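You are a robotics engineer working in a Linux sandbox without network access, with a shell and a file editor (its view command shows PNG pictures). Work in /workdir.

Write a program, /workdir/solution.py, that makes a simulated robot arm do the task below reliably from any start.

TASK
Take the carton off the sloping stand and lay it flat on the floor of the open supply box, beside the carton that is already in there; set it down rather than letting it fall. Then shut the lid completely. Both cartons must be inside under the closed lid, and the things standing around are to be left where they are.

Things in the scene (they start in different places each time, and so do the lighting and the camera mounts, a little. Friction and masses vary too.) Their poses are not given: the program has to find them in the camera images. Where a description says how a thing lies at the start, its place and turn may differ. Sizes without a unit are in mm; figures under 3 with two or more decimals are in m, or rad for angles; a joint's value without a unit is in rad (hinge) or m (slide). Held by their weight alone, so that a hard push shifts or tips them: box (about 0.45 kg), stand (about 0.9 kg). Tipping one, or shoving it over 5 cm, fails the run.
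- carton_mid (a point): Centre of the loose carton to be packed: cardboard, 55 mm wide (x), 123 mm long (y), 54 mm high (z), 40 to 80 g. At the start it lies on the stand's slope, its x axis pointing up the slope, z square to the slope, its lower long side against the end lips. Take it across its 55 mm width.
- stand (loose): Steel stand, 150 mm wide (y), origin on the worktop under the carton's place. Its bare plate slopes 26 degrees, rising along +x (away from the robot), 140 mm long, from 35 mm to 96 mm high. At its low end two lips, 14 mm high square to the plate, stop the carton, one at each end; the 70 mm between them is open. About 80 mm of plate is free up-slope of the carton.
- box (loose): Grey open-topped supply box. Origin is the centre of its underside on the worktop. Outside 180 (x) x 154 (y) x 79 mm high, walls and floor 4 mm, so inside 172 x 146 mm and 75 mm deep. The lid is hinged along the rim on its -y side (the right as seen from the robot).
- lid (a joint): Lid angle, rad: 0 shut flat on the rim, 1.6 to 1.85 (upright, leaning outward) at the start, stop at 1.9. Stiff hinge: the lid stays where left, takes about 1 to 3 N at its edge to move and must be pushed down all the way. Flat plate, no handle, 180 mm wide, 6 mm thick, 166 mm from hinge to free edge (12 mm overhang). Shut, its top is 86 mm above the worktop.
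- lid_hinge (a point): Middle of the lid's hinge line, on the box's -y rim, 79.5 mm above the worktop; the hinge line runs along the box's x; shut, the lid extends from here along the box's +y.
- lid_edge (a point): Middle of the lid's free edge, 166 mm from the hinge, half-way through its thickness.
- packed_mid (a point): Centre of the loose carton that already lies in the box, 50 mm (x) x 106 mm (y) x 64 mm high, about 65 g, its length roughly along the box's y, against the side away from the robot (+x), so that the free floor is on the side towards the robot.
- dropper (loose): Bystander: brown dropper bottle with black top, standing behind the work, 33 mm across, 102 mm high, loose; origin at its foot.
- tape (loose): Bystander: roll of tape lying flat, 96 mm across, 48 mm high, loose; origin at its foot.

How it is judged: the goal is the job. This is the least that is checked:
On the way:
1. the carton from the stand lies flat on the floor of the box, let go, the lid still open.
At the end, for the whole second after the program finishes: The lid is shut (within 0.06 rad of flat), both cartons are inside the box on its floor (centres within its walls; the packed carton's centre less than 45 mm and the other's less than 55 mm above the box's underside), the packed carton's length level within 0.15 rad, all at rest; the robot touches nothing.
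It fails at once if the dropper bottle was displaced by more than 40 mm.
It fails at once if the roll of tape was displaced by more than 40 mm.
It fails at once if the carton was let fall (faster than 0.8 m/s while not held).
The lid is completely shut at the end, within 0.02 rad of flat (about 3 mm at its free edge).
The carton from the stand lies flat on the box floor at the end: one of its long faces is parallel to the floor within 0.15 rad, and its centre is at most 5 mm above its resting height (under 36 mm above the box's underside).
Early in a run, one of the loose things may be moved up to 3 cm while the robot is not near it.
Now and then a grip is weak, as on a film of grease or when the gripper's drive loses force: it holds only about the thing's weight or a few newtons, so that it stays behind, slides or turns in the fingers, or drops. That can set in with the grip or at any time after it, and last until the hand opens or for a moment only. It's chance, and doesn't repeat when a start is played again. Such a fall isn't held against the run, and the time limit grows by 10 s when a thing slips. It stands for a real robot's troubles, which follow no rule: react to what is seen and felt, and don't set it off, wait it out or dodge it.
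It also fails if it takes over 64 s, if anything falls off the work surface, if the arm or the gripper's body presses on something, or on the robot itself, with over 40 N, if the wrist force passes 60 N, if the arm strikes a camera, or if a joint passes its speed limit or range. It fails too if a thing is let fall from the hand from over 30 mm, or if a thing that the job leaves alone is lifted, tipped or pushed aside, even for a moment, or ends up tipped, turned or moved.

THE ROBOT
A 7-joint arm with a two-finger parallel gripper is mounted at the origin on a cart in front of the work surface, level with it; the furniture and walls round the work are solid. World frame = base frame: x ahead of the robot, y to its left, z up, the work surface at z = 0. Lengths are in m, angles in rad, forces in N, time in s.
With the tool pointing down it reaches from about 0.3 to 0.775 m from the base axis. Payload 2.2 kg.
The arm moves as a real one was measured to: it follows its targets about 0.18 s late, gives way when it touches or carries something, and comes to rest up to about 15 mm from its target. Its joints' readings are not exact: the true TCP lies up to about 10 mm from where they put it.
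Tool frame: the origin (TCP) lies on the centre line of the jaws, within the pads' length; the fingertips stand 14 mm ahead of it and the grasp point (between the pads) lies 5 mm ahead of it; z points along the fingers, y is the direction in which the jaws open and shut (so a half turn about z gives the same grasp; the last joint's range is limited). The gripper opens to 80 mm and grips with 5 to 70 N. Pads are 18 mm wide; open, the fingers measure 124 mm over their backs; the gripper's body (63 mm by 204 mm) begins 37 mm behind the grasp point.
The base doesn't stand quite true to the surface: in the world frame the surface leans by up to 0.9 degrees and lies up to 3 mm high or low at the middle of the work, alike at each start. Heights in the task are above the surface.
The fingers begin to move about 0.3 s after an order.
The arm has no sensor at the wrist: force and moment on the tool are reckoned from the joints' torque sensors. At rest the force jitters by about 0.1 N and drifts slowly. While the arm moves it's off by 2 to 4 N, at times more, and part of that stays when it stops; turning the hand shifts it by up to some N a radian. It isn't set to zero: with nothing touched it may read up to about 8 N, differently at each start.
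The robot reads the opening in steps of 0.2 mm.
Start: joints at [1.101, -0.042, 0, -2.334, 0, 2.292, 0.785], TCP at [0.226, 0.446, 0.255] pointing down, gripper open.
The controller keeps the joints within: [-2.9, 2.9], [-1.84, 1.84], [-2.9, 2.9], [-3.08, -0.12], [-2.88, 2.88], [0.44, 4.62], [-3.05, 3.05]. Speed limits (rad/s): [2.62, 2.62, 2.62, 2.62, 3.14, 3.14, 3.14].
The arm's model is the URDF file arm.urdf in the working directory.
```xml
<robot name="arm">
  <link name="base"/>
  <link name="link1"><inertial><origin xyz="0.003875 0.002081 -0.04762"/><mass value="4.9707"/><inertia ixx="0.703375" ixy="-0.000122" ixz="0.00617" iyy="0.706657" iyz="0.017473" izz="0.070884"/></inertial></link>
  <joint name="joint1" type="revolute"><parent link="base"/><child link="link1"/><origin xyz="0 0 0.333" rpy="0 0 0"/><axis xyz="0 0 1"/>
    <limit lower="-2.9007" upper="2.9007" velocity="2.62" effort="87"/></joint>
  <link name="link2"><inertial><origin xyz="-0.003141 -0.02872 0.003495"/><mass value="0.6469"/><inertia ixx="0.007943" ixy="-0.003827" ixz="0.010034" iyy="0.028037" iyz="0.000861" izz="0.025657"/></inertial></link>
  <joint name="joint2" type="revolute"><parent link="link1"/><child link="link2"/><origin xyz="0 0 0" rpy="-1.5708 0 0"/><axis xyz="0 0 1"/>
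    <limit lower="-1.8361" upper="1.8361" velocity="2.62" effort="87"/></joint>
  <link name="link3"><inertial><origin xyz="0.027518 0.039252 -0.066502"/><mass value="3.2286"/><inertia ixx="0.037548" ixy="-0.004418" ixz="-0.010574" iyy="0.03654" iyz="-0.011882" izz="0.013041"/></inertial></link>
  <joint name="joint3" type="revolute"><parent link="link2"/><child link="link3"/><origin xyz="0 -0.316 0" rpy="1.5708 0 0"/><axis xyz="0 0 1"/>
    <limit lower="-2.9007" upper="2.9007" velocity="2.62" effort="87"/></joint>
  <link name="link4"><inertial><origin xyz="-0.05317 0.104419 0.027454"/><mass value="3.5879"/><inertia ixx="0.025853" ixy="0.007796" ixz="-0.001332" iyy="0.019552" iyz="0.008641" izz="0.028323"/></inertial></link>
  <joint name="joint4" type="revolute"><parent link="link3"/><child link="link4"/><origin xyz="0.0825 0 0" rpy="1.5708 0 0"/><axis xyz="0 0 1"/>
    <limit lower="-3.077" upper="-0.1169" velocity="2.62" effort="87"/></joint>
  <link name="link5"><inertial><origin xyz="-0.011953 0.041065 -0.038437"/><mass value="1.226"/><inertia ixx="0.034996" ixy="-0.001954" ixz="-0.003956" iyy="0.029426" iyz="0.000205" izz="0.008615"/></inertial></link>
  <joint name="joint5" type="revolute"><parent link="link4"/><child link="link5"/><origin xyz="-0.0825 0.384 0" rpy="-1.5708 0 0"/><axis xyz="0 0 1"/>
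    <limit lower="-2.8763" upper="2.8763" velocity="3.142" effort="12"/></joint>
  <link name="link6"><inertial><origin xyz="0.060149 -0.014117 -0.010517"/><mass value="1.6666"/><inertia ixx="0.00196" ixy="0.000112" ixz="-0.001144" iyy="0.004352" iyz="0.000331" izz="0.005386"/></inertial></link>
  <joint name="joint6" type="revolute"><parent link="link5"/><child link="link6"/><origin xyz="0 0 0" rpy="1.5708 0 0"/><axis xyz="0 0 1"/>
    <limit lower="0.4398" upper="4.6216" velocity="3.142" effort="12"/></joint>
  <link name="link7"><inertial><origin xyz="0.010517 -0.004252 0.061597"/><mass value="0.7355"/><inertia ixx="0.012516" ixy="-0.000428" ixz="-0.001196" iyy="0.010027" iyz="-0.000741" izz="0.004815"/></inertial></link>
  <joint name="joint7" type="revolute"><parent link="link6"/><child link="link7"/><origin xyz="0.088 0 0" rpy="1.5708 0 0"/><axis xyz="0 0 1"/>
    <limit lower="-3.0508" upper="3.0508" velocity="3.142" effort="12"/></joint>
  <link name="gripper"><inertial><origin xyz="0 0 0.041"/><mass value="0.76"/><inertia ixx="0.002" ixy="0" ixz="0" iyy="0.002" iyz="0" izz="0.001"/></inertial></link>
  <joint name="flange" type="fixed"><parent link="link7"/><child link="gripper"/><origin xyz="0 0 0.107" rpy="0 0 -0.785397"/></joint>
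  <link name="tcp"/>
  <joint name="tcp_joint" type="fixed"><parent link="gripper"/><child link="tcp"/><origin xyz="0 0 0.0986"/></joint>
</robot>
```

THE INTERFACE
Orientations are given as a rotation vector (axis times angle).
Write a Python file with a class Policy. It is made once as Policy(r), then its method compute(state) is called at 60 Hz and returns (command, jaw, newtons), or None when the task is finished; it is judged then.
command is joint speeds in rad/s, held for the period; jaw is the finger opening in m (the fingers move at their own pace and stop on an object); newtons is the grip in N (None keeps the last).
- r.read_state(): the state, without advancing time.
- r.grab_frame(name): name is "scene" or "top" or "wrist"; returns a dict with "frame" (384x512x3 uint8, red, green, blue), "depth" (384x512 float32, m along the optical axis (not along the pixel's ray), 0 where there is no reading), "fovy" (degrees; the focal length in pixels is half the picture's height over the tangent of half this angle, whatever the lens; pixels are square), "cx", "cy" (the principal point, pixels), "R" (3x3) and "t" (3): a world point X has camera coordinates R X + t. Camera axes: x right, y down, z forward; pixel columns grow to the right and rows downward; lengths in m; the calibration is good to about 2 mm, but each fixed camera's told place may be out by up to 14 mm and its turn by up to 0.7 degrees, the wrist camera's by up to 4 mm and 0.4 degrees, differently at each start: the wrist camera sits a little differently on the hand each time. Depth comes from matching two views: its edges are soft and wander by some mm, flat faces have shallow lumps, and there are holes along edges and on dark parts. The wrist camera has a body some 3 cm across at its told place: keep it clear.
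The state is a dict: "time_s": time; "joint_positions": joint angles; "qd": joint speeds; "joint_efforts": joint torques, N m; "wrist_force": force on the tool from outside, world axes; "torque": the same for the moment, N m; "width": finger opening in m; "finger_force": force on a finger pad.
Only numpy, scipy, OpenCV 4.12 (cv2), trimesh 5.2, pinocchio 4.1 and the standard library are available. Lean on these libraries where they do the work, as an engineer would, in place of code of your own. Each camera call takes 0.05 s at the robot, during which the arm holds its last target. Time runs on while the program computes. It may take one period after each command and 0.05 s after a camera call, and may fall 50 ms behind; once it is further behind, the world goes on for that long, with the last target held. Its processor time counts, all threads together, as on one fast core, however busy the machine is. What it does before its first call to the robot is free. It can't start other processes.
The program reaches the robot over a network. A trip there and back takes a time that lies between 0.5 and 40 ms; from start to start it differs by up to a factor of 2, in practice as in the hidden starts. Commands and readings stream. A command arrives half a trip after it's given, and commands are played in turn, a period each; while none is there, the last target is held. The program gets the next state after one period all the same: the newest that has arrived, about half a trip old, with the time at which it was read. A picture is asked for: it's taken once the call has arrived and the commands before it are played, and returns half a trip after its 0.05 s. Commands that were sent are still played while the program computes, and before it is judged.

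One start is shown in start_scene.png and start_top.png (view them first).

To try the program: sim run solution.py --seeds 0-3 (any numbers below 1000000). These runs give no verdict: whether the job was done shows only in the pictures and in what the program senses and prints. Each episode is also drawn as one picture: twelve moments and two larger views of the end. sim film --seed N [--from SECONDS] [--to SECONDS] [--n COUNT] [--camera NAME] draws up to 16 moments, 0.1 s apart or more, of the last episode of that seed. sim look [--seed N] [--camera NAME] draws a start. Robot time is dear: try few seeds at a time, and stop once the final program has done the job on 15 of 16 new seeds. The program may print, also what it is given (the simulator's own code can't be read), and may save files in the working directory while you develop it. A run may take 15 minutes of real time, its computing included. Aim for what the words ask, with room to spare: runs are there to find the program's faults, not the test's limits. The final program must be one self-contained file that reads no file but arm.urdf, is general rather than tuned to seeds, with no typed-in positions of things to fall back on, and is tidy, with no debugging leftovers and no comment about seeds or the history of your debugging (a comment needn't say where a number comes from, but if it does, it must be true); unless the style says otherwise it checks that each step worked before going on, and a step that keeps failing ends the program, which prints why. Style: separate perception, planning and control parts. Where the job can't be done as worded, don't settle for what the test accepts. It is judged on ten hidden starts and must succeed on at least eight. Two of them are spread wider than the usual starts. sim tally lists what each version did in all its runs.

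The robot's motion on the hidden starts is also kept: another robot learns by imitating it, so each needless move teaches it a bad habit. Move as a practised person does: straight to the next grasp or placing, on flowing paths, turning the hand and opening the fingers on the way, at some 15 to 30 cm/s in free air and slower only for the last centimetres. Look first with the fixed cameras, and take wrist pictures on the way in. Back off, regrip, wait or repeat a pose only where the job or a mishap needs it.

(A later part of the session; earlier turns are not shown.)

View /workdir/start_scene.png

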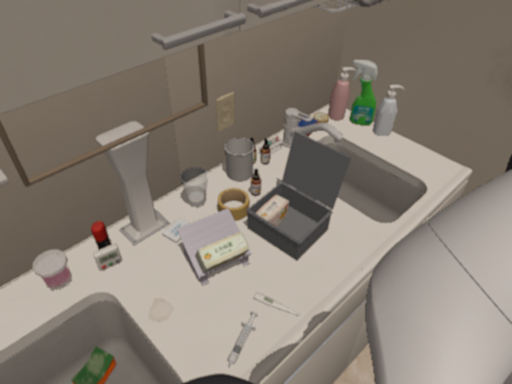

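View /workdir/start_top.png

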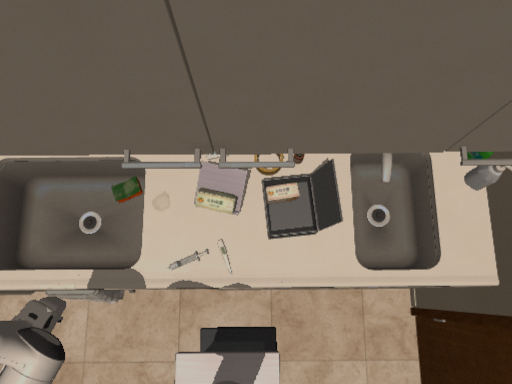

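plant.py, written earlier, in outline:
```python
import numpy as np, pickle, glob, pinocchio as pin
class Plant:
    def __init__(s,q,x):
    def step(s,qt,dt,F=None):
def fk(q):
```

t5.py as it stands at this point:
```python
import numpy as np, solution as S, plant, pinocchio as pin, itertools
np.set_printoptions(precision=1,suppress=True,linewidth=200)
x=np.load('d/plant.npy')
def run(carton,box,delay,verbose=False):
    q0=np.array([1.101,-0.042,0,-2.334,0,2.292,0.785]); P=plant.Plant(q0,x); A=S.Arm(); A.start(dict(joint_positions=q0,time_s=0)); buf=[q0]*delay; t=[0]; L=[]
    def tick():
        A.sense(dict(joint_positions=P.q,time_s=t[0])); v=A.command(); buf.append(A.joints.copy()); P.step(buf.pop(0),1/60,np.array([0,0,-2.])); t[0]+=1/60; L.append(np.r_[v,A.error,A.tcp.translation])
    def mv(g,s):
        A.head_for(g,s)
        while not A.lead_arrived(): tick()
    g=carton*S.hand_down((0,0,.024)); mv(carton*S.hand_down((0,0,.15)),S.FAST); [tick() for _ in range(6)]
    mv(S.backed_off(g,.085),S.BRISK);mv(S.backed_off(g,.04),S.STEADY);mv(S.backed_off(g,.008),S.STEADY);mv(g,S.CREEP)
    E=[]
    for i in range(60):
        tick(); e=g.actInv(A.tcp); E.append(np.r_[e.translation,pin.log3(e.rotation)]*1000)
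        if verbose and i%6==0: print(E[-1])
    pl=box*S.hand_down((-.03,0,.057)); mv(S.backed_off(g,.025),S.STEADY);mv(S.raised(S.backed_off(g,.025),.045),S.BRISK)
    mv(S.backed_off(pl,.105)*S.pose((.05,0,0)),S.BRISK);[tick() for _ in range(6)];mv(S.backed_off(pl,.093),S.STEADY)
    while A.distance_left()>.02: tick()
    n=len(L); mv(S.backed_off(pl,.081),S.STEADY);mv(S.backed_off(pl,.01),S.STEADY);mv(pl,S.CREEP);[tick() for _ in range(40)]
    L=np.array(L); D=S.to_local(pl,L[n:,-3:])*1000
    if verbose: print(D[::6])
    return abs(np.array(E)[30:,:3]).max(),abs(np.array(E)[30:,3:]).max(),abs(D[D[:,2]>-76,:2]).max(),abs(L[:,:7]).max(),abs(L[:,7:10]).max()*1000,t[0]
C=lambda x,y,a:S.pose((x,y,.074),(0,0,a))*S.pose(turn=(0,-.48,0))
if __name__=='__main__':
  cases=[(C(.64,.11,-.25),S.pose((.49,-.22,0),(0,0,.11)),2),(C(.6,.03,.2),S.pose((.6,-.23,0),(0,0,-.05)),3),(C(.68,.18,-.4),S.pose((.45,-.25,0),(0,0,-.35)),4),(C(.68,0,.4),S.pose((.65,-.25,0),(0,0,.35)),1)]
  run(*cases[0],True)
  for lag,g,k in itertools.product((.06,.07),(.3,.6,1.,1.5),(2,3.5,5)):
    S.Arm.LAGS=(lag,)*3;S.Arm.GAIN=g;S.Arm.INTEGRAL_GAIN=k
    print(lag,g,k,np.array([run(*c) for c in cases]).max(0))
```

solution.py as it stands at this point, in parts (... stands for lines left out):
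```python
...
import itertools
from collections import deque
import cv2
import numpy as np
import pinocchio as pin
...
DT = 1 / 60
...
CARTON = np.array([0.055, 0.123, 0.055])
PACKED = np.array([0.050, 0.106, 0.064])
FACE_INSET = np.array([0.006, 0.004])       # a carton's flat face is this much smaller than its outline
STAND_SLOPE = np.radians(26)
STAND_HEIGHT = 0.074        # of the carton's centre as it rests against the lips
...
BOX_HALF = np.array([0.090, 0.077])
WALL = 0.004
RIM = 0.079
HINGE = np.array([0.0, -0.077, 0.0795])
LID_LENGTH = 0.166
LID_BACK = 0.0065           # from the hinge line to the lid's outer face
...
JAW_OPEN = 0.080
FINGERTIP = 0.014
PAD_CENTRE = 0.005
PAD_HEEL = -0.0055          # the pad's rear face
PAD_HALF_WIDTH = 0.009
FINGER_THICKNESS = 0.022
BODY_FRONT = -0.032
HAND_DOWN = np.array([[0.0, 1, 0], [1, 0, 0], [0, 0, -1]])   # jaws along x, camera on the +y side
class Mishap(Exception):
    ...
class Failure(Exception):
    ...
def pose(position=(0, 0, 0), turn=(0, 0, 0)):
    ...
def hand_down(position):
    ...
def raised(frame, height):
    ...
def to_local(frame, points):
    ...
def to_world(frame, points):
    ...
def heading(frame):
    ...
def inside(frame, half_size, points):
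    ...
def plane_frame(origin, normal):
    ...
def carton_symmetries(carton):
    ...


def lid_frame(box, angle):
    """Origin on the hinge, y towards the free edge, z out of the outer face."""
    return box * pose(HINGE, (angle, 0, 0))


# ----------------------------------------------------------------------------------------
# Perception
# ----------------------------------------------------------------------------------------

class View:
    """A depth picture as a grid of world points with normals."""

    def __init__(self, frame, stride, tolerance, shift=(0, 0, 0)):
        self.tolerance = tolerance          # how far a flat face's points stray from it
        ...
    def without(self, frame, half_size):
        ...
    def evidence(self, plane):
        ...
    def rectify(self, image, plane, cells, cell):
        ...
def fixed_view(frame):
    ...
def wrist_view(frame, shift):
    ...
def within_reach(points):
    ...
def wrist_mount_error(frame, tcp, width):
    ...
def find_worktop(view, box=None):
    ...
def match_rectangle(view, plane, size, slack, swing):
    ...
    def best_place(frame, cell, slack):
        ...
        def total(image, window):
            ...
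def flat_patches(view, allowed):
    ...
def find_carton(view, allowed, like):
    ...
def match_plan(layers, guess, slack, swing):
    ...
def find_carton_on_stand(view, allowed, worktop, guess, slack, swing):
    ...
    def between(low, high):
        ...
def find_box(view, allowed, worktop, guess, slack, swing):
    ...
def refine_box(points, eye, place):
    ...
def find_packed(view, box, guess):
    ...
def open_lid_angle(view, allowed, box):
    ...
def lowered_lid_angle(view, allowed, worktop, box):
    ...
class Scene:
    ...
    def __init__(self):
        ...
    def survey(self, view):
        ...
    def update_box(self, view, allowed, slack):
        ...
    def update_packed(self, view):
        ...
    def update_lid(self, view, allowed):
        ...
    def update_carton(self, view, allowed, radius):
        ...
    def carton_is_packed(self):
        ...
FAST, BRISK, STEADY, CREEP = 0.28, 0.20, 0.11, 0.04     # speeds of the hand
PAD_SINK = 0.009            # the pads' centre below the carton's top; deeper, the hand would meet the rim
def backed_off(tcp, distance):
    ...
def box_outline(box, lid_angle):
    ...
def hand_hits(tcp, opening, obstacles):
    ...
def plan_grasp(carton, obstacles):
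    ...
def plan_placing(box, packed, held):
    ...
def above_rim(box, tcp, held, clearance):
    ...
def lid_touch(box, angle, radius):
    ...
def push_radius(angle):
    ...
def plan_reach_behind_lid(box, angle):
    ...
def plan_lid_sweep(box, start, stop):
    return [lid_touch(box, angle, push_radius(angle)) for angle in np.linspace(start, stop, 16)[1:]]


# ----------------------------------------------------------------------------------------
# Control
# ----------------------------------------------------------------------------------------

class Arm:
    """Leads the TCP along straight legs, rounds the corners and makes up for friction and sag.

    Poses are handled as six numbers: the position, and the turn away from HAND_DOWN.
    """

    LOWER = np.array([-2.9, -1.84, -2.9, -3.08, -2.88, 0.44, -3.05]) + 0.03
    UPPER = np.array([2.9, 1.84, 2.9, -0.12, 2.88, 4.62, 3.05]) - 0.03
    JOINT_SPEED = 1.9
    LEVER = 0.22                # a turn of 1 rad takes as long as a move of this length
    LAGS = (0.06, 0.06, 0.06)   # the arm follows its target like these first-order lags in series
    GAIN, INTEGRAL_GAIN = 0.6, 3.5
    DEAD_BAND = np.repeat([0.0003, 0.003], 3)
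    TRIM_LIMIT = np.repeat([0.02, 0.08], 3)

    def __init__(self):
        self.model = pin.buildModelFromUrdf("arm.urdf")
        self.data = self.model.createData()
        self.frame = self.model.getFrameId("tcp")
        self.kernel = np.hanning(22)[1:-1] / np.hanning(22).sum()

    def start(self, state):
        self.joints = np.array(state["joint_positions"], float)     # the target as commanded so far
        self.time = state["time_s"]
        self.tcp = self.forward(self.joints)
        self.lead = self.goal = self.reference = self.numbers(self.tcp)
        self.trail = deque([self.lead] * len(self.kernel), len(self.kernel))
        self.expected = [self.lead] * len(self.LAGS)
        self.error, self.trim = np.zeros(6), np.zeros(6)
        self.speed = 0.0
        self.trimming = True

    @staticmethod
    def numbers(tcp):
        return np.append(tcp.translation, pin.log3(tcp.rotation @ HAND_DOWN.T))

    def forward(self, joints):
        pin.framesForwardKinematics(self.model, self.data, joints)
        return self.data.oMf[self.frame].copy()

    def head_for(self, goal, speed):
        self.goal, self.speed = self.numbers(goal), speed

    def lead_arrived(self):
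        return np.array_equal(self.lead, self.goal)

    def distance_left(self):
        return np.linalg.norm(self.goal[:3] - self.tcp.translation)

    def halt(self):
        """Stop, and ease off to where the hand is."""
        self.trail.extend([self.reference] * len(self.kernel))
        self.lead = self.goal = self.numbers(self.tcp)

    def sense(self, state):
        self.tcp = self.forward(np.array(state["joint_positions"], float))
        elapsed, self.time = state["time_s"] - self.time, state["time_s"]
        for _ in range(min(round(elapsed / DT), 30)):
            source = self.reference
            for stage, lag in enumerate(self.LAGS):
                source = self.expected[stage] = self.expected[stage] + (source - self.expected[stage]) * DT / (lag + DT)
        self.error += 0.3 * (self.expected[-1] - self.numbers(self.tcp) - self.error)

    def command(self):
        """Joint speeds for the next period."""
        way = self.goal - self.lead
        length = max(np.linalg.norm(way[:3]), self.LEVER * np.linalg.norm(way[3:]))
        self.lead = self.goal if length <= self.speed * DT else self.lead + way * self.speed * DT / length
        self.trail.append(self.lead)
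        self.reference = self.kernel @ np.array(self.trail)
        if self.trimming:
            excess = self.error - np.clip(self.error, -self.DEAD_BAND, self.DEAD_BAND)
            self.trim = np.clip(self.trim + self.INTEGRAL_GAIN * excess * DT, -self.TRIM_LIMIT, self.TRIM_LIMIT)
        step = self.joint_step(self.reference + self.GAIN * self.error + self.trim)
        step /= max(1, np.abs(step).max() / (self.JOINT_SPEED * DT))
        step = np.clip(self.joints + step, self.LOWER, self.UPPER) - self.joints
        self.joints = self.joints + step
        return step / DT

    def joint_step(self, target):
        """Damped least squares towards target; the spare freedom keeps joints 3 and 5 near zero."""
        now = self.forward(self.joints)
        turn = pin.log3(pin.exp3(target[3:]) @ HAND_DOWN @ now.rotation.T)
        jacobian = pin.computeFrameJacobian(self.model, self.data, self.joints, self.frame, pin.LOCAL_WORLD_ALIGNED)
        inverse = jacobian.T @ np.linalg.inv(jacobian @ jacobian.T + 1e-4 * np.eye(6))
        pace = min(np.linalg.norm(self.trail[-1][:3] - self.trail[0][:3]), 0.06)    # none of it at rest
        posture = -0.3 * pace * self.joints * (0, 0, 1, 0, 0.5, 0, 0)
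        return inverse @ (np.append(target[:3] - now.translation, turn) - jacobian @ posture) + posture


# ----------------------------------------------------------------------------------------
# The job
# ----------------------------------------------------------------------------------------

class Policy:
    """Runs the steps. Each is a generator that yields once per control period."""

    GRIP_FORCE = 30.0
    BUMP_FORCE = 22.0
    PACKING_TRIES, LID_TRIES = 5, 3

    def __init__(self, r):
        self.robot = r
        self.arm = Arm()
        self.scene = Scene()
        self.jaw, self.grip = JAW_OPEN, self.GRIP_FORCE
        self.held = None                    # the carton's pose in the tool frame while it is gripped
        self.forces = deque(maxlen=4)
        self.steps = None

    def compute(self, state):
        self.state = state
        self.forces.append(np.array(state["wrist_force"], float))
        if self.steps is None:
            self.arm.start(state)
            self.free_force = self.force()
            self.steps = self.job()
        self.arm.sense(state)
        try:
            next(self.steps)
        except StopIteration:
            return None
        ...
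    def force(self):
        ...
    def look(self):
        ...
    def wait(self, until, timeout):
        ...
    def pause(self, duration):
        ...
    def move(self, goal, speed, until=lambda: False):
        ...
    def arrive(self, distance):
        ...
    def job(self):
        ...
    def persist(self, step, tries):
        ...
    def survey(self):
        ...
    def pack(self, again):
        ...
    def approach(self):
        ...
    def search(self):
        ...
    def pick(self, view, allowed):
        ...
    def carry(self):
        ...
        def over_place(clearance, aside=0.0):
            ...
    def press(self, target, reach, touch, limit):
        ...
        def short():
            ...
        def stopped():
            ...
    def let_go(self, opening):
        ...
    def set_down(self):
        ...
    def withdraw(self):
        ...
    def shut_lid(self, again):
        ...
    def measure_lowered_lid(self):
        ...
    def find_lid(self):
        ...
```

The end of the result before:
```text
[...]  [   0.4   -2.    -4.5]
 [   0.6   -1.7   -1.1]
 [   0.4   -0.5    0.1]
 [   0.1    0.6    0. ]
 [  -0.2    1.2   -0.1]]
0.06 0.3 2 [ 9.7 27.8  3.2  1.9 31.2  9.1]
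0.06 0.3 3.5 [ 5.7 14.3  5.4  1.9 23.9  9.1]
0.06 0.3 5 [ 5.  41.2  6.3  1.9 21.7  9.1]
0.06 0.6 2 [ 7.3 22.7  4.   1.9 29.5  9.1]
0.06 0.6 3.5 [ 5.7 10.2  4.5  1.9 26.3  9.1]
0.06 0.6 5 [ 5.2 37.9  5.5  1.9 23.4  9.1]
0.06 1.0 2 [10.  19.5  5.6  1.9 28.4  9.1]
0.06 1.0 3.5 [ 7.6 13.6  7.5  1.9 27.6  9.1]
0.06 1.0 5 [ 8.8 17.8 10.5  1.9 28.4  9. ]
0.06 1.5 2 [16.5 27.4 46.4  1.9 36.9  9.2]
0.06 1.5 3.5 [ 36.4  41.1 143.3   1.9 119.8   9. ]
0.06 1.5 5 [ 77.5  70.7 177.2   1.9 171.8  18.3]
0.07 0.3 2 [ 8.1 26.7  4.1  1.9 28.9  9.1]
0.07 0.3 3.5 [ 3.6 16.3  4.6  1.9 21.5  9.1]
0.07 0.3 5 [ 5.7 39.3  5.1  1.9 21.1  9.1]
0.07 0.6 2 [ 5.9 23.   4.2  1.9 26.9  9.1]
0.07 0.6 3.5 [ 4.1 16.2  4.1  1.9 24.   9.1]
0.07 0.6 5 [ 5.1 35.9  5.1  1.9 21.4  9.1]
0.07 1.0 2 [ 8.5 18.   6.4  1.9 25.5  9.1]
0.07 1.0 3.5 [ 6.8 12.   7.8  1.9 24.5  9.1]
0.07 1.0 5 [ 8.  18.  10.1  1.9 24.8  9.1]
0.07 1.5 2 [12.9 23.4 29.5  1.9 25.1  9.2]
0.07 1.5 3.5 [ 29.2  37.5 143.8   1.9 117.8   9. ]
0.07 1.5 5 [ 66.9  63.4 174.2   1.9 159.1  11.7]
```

```bash
cd /workdir; python - <<'E'
s=open('solution.py').read()
a=s.index('class Arm:'); b=s.index('# ----------------------------------------------------------------------------------------\n# The job')
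s=s[:a]+'''class Arm:
    """Leads the TCP along straight legs, rounds the corners, and makes up for the arm's softness.

    A lead point runs to the goal at a steady speed. Averaging its trail gives the reference,
    and lagging that gives the motion expected of the arm. Poses are handled as six numbers:
    the position, and the turn away from HAND_DOWN.
    """

    LOWER = np.array([-2.9, -1.84, -2.9, -3.08, -2.88, 0.44, -3.05]) + 0.02
    UPPER = np.array([2.9, 1.84, 2.9, -0.12, 2.88, 4.62, 3.05]) - 0.02
    JOINT_SPEED = 2.0
    LEVER = 0.25                # a turn of 1 rad takes as long as a move of this length
    LAGS = np.array([0.06, 0.06, 0.075])

    # A spring, damper and friction model of the arm, fitted to logged free moves.
    TOOL_SPRING = np.repeat([425.0, 10.0], 3)
    TOOL_DAMPER = np.repeat([37.0, 3.0], 3)
    JOINT_SPRING = np.array([44, 33, 55, 27.5, 38.5, 27.5, 11])
    JOINT_DAMPER = np.array([6.6, 10, 8.3, 8.3, 5, 3.3, 1.7])
    FRICTION = np.array([0.85, 0.7, 0.7, 1.3, 1.0, 0.4, 0.5])

    GAIN, TRIM_RATE, TRIM_LIMIT, DEAD_BAND = 0.4, 2.0, 0.06, 0.0007

    def __init__(self):
        self.model = pin.buildModelFromUrdf("arm.urdf")
        self.data = self.model.createData()
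        self.frame = self.model.getFrameId("tcp")
        self.kernel = np.hanning(22)[1:-1] / np.hanning(22).sum()

    def start(self, state):
        self.target = np.array(state["joint_positions"], float)     # the sum of the commands so far
        self.stages = np.tile(self.target, (4, 1))                  # reference joints, then ever more lagged
        self.time = state["time_s"]
        self.tcp = self.forward(self.target)
        self.lead = self.goal = self.reference = self.numbers(self.tcp)
        self.trail = deque([self.lead] * len(self.kernel), len(self.kernel))
        self.error, self.trim = np.zeros(7), np.zeros(7)
        self.speed = 0.0
        self.trimming = True

    @staticmethod
    def numbers(tcp):
        return np.append(tcp.translation, pin.log3(tcp.rotation @ HAND_DOWN.T))

    def forward(self, joints):
        pin.framesForwardKinematics(self.model, self.data, joints)
        return self.data.oMf[self.frame].copy()

    def jacobian(self, joints):
        return pin.computeFrameJacobian(self.model, self.data, joints, self.frame, pin.LOCAL_WORLD_ALIGNED)

    def head_for(self, goal, speed):
        self.goal, self.speed = self.numbers(goal), speed

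    def lead_arrived(self):
        return np.array_equal(self.lead, self.goal)

    def distance_left(self):
        return np.linalg.norm(self.goal[:3] - self.tcp.translation)

    def halt(self):
        """Stop, and ease off to where the hand is."""
        self.trail.extend([self.reference] * len(self.kernel))
        self.lead = self.goal = self.numbers(self.tcp)

    def sense(self, state):
        joints = np.array(state["joint_positions"], float)
        self.tcp = self.forward(joints)
        elapsed, self.time = state["time_s"] - self.time, state["time_s"]
        for _ in range(min(round(elapsed / DT), 30)):
            self.stages[1:] -= np.diff(self.stages, axis=0) * DT / self.LAGS[:, None]
        self.error += 0.4 * (self.stages[-1] - joints - self.error)

    def command(self):
        """Joint speeds for the next period."""
        way = self.goal - self.lead
        length = max(np.linalg.norm(way[:3]), self.LEVER * np.linalg.norm(way[3:]))
        self.lead = self.goal if length <= self.speed * DT else self.lead + way * self.speed * DT / length
        self.trail.append(self.lead)
        self.reference = self.kernel @ np.array(self.trail)
        self.stages[0] += self.limited(self.inverse_step(self.stages[0], self.reference))
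        if self.trimming:
            excess = self.error - np.clip(self.error, -self.DEAD_BAND, self.DEAD_BAND)
            self.trim = np.clip(self.trim + self.TRIM_RATE * excess * DT, -self.TRIM_LIMIT, self.TRIM_LIMIT)
        wanted = np.clip(self.feed_forward() + self.GAIN * self.error + self.trim, self.LOWER, self.UPPER)
        step = self.limited(0.6 * (wanted - self.target))
        self.target = self.target + step
        return step / DT

    def limited(self, step):
        return step / max(1, np.abs(step).max() / (self.JOINT_SPEED * DT))

    def inverse_step(self, joints, numbers):
        """Damped least squares towards a pose; the spare freedom keeps joints 3 and 5 near zero."""
        now = self.forward(joints)
        offset = np.append(numbers[:3] - now.translation,
                           pin.log3(pin.exp3(numbers[3:]) @ HAND_DOWN @ now.rotation.T))
        jacobian = self.jacobian(joints)
        inverse = jacobian.T @ np.linalg.inv(jacobian @ jacobian.T + 1e-4 * np.eye(6))
        posture = -3.0 * np.linalg.norm(offset[:3]) * joints * (0, 0, 1, 0, 0.5, 0, 0)
        return posture + inverse @ (offset - jacobian @ posture)

    def feed_forward(self):
        """The joint target whose spring force drives the arm along the expected motion."""
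        joints = self.stages[2]
        early_speed, speed = -np.diff(self.stages[:3], axis=0) / self.LAGS[:2, None]
        jacobian = self.jacobian(joints)
        spring = jacobian.T * self.TOOL_SPRING @ jacobian + np.diag(self.JOINT_SPRING)
        damper = jacobian.T * self.TOOL_DAMPER @ jacobian + np.diag(self.JOINT_DAMPER)
        inertia = pin.crba(self.model, self.data, joints)
        torque = (inertia @ (early_speed - speed) / self.LAGS[1] + damper @ speed
                  + self.FRICTION * np.tanh(speed / 0.02))
        return joints + np.linalg.solve(spring, torque)


'''+s[b:]
open('solution.py','w').write(s)
t=open('t5.py').read()
t=t.replace('A.joints.copy()','A.target.copy()').replace('A.error,A.tcp','(A.jacobian(P.q)@A.error)[:3],A.tcp')
t=t[:t.index('  for lag,g,k')]+'''  for c in cases: print(np.array(run(*c)))
  for lag,g,k in itertools.product((.075,.1),(0,.4,.8),(1,2,3.5)):
    S.Arm.LAGS[2]=lag;S.Arm.GAIN=g;S.Arm.TRIM_RATE=k
    print(lag,g,k,np.array([run(*c) for c in cases]).max(0))
'''
open('t5.py','w').write(t)
E
python -c "
import plant,numpy as np,pinocchio as pin
M=pin.crba(plant.m,plant.d,np.ones(7));print(abs(M-M.T).max())"
OMP_NUM_THREADS=1 OPENBLAS_NUM_THREADS=1 python t5.py
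```

```text
0.0
[ -0.5   0.9 -22.2  -1.2   0.9  -3.6]
[ -0.4   0.9 -12.9  -1.4   0.8  -2.3]
[-0.4  0.7 -5.8 -1.6  0.6 -1.7]
[-0.4  0.5 -1.2 -1.6  0.3 -2.1]
[-0.3  0.3  1.  -1.3 -0.5 -3.3]
[-0.3  0.1  1.5 -1.  -0.9 -3.5]
[-0.4  0.1  1.5 -1.1 -0.9 -3.4]
[-0.4  0.2  1.5 -1.1 -0.9 -3.3]
[-0.4  0.2  1.4 -1.2 -0.8 -3.2]
[-0.4  0.3  1.4 -1.3 -0.8 -3.1]
[[ 17.4  -1.5 -97.7]
 [  8.3  -1.1 -95.1]
 [  2.   -1.  -93.1]
 [ -0.8  -0.9 -90.4]
 [ -1.6  -0.6 -84.7]
 [ -2.   -0.2 -76.5]
 [ -2.2  -0.1 -66.5]
 [ -1.6   0.1 -55.4]
 [ -0.8   0.  -43.9]
 [  0.   -0.3 -32.6]
 [  0.1  -0.4 -22. ]
 [ -0.3  -0.3 -13.3]
 [ -0.6  -0.2  -6.8]
 [ -0.6  -0.3  -2.4]
 [ -0.4  -0.6   0.1]
 [ -0.3  -0.8   0.9]
 [ -0.3  -0.8   0.9]]
[1.5 3.5 2.2 1.2 4.4 8.5]
[ 4.   5.3  3.7  2.  10.8  8.1]
[ 4.6  4.   4.7  0.7 11.9  9. ]
[0.4 1.2 0.5 2.  4.9 8.4]
0.075 0 1 [ 6.5  9.5  6.   2.  13.9  9. ]
0.075 0 2 [ 8.   9.5  5.7  2.  13.4  9. ]
0.075 0 3.5 [ 3.7 11.5  4.4  2.  13.   9. ]
0.075 0.4 1 [ 4.9  6.7  3.8  2.  12.1  9. ]
0.075 0.4 2 [ 4.6  5.3  4.7  2.  11.9  9. ]
0.075 0.4 3.5 [ 3.7  4.8  4.4  2.  12.7  9. ]
0.075 0.8 1 [ 4.   4.5  3.6  2.  10.9  9. ]
0.075 0.8 2 [ 4.1  4.5  3.3  2.  11.2  9. ]
0.075 0.8 3.5 [ 3.5  3.6  3.   2.  14.5  9. ]
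0.1 0 1 [3.2 5.6 3.2 2.  9.1 9. ]
0.1 0 2 [3.6 6.5 3.1 2.  8.9 9. ]
0.1 0 3.5 [3.3 9.1 2.2 2.  9.  9. ]
0.1 0.4 1 [2.4 4.6 1.7 2.  8.1 9.1]
0.1 0.4 2 [2.1 3.6 2.  2.  8.  9.1]
0.1 0.4 3.5 [2.  5.3 1.8 2.  9.9 9.1]
0.1 0.8 1 [1.9 4.1 2.2 2.  7.4 9.1]
0.1 0.8 2 [1.9 3.5 2.1 2.  7.4 9.1]
0.1 0.8 3.5 [ 1.7  3.7  2.1  2.  10.1  9.1]
```

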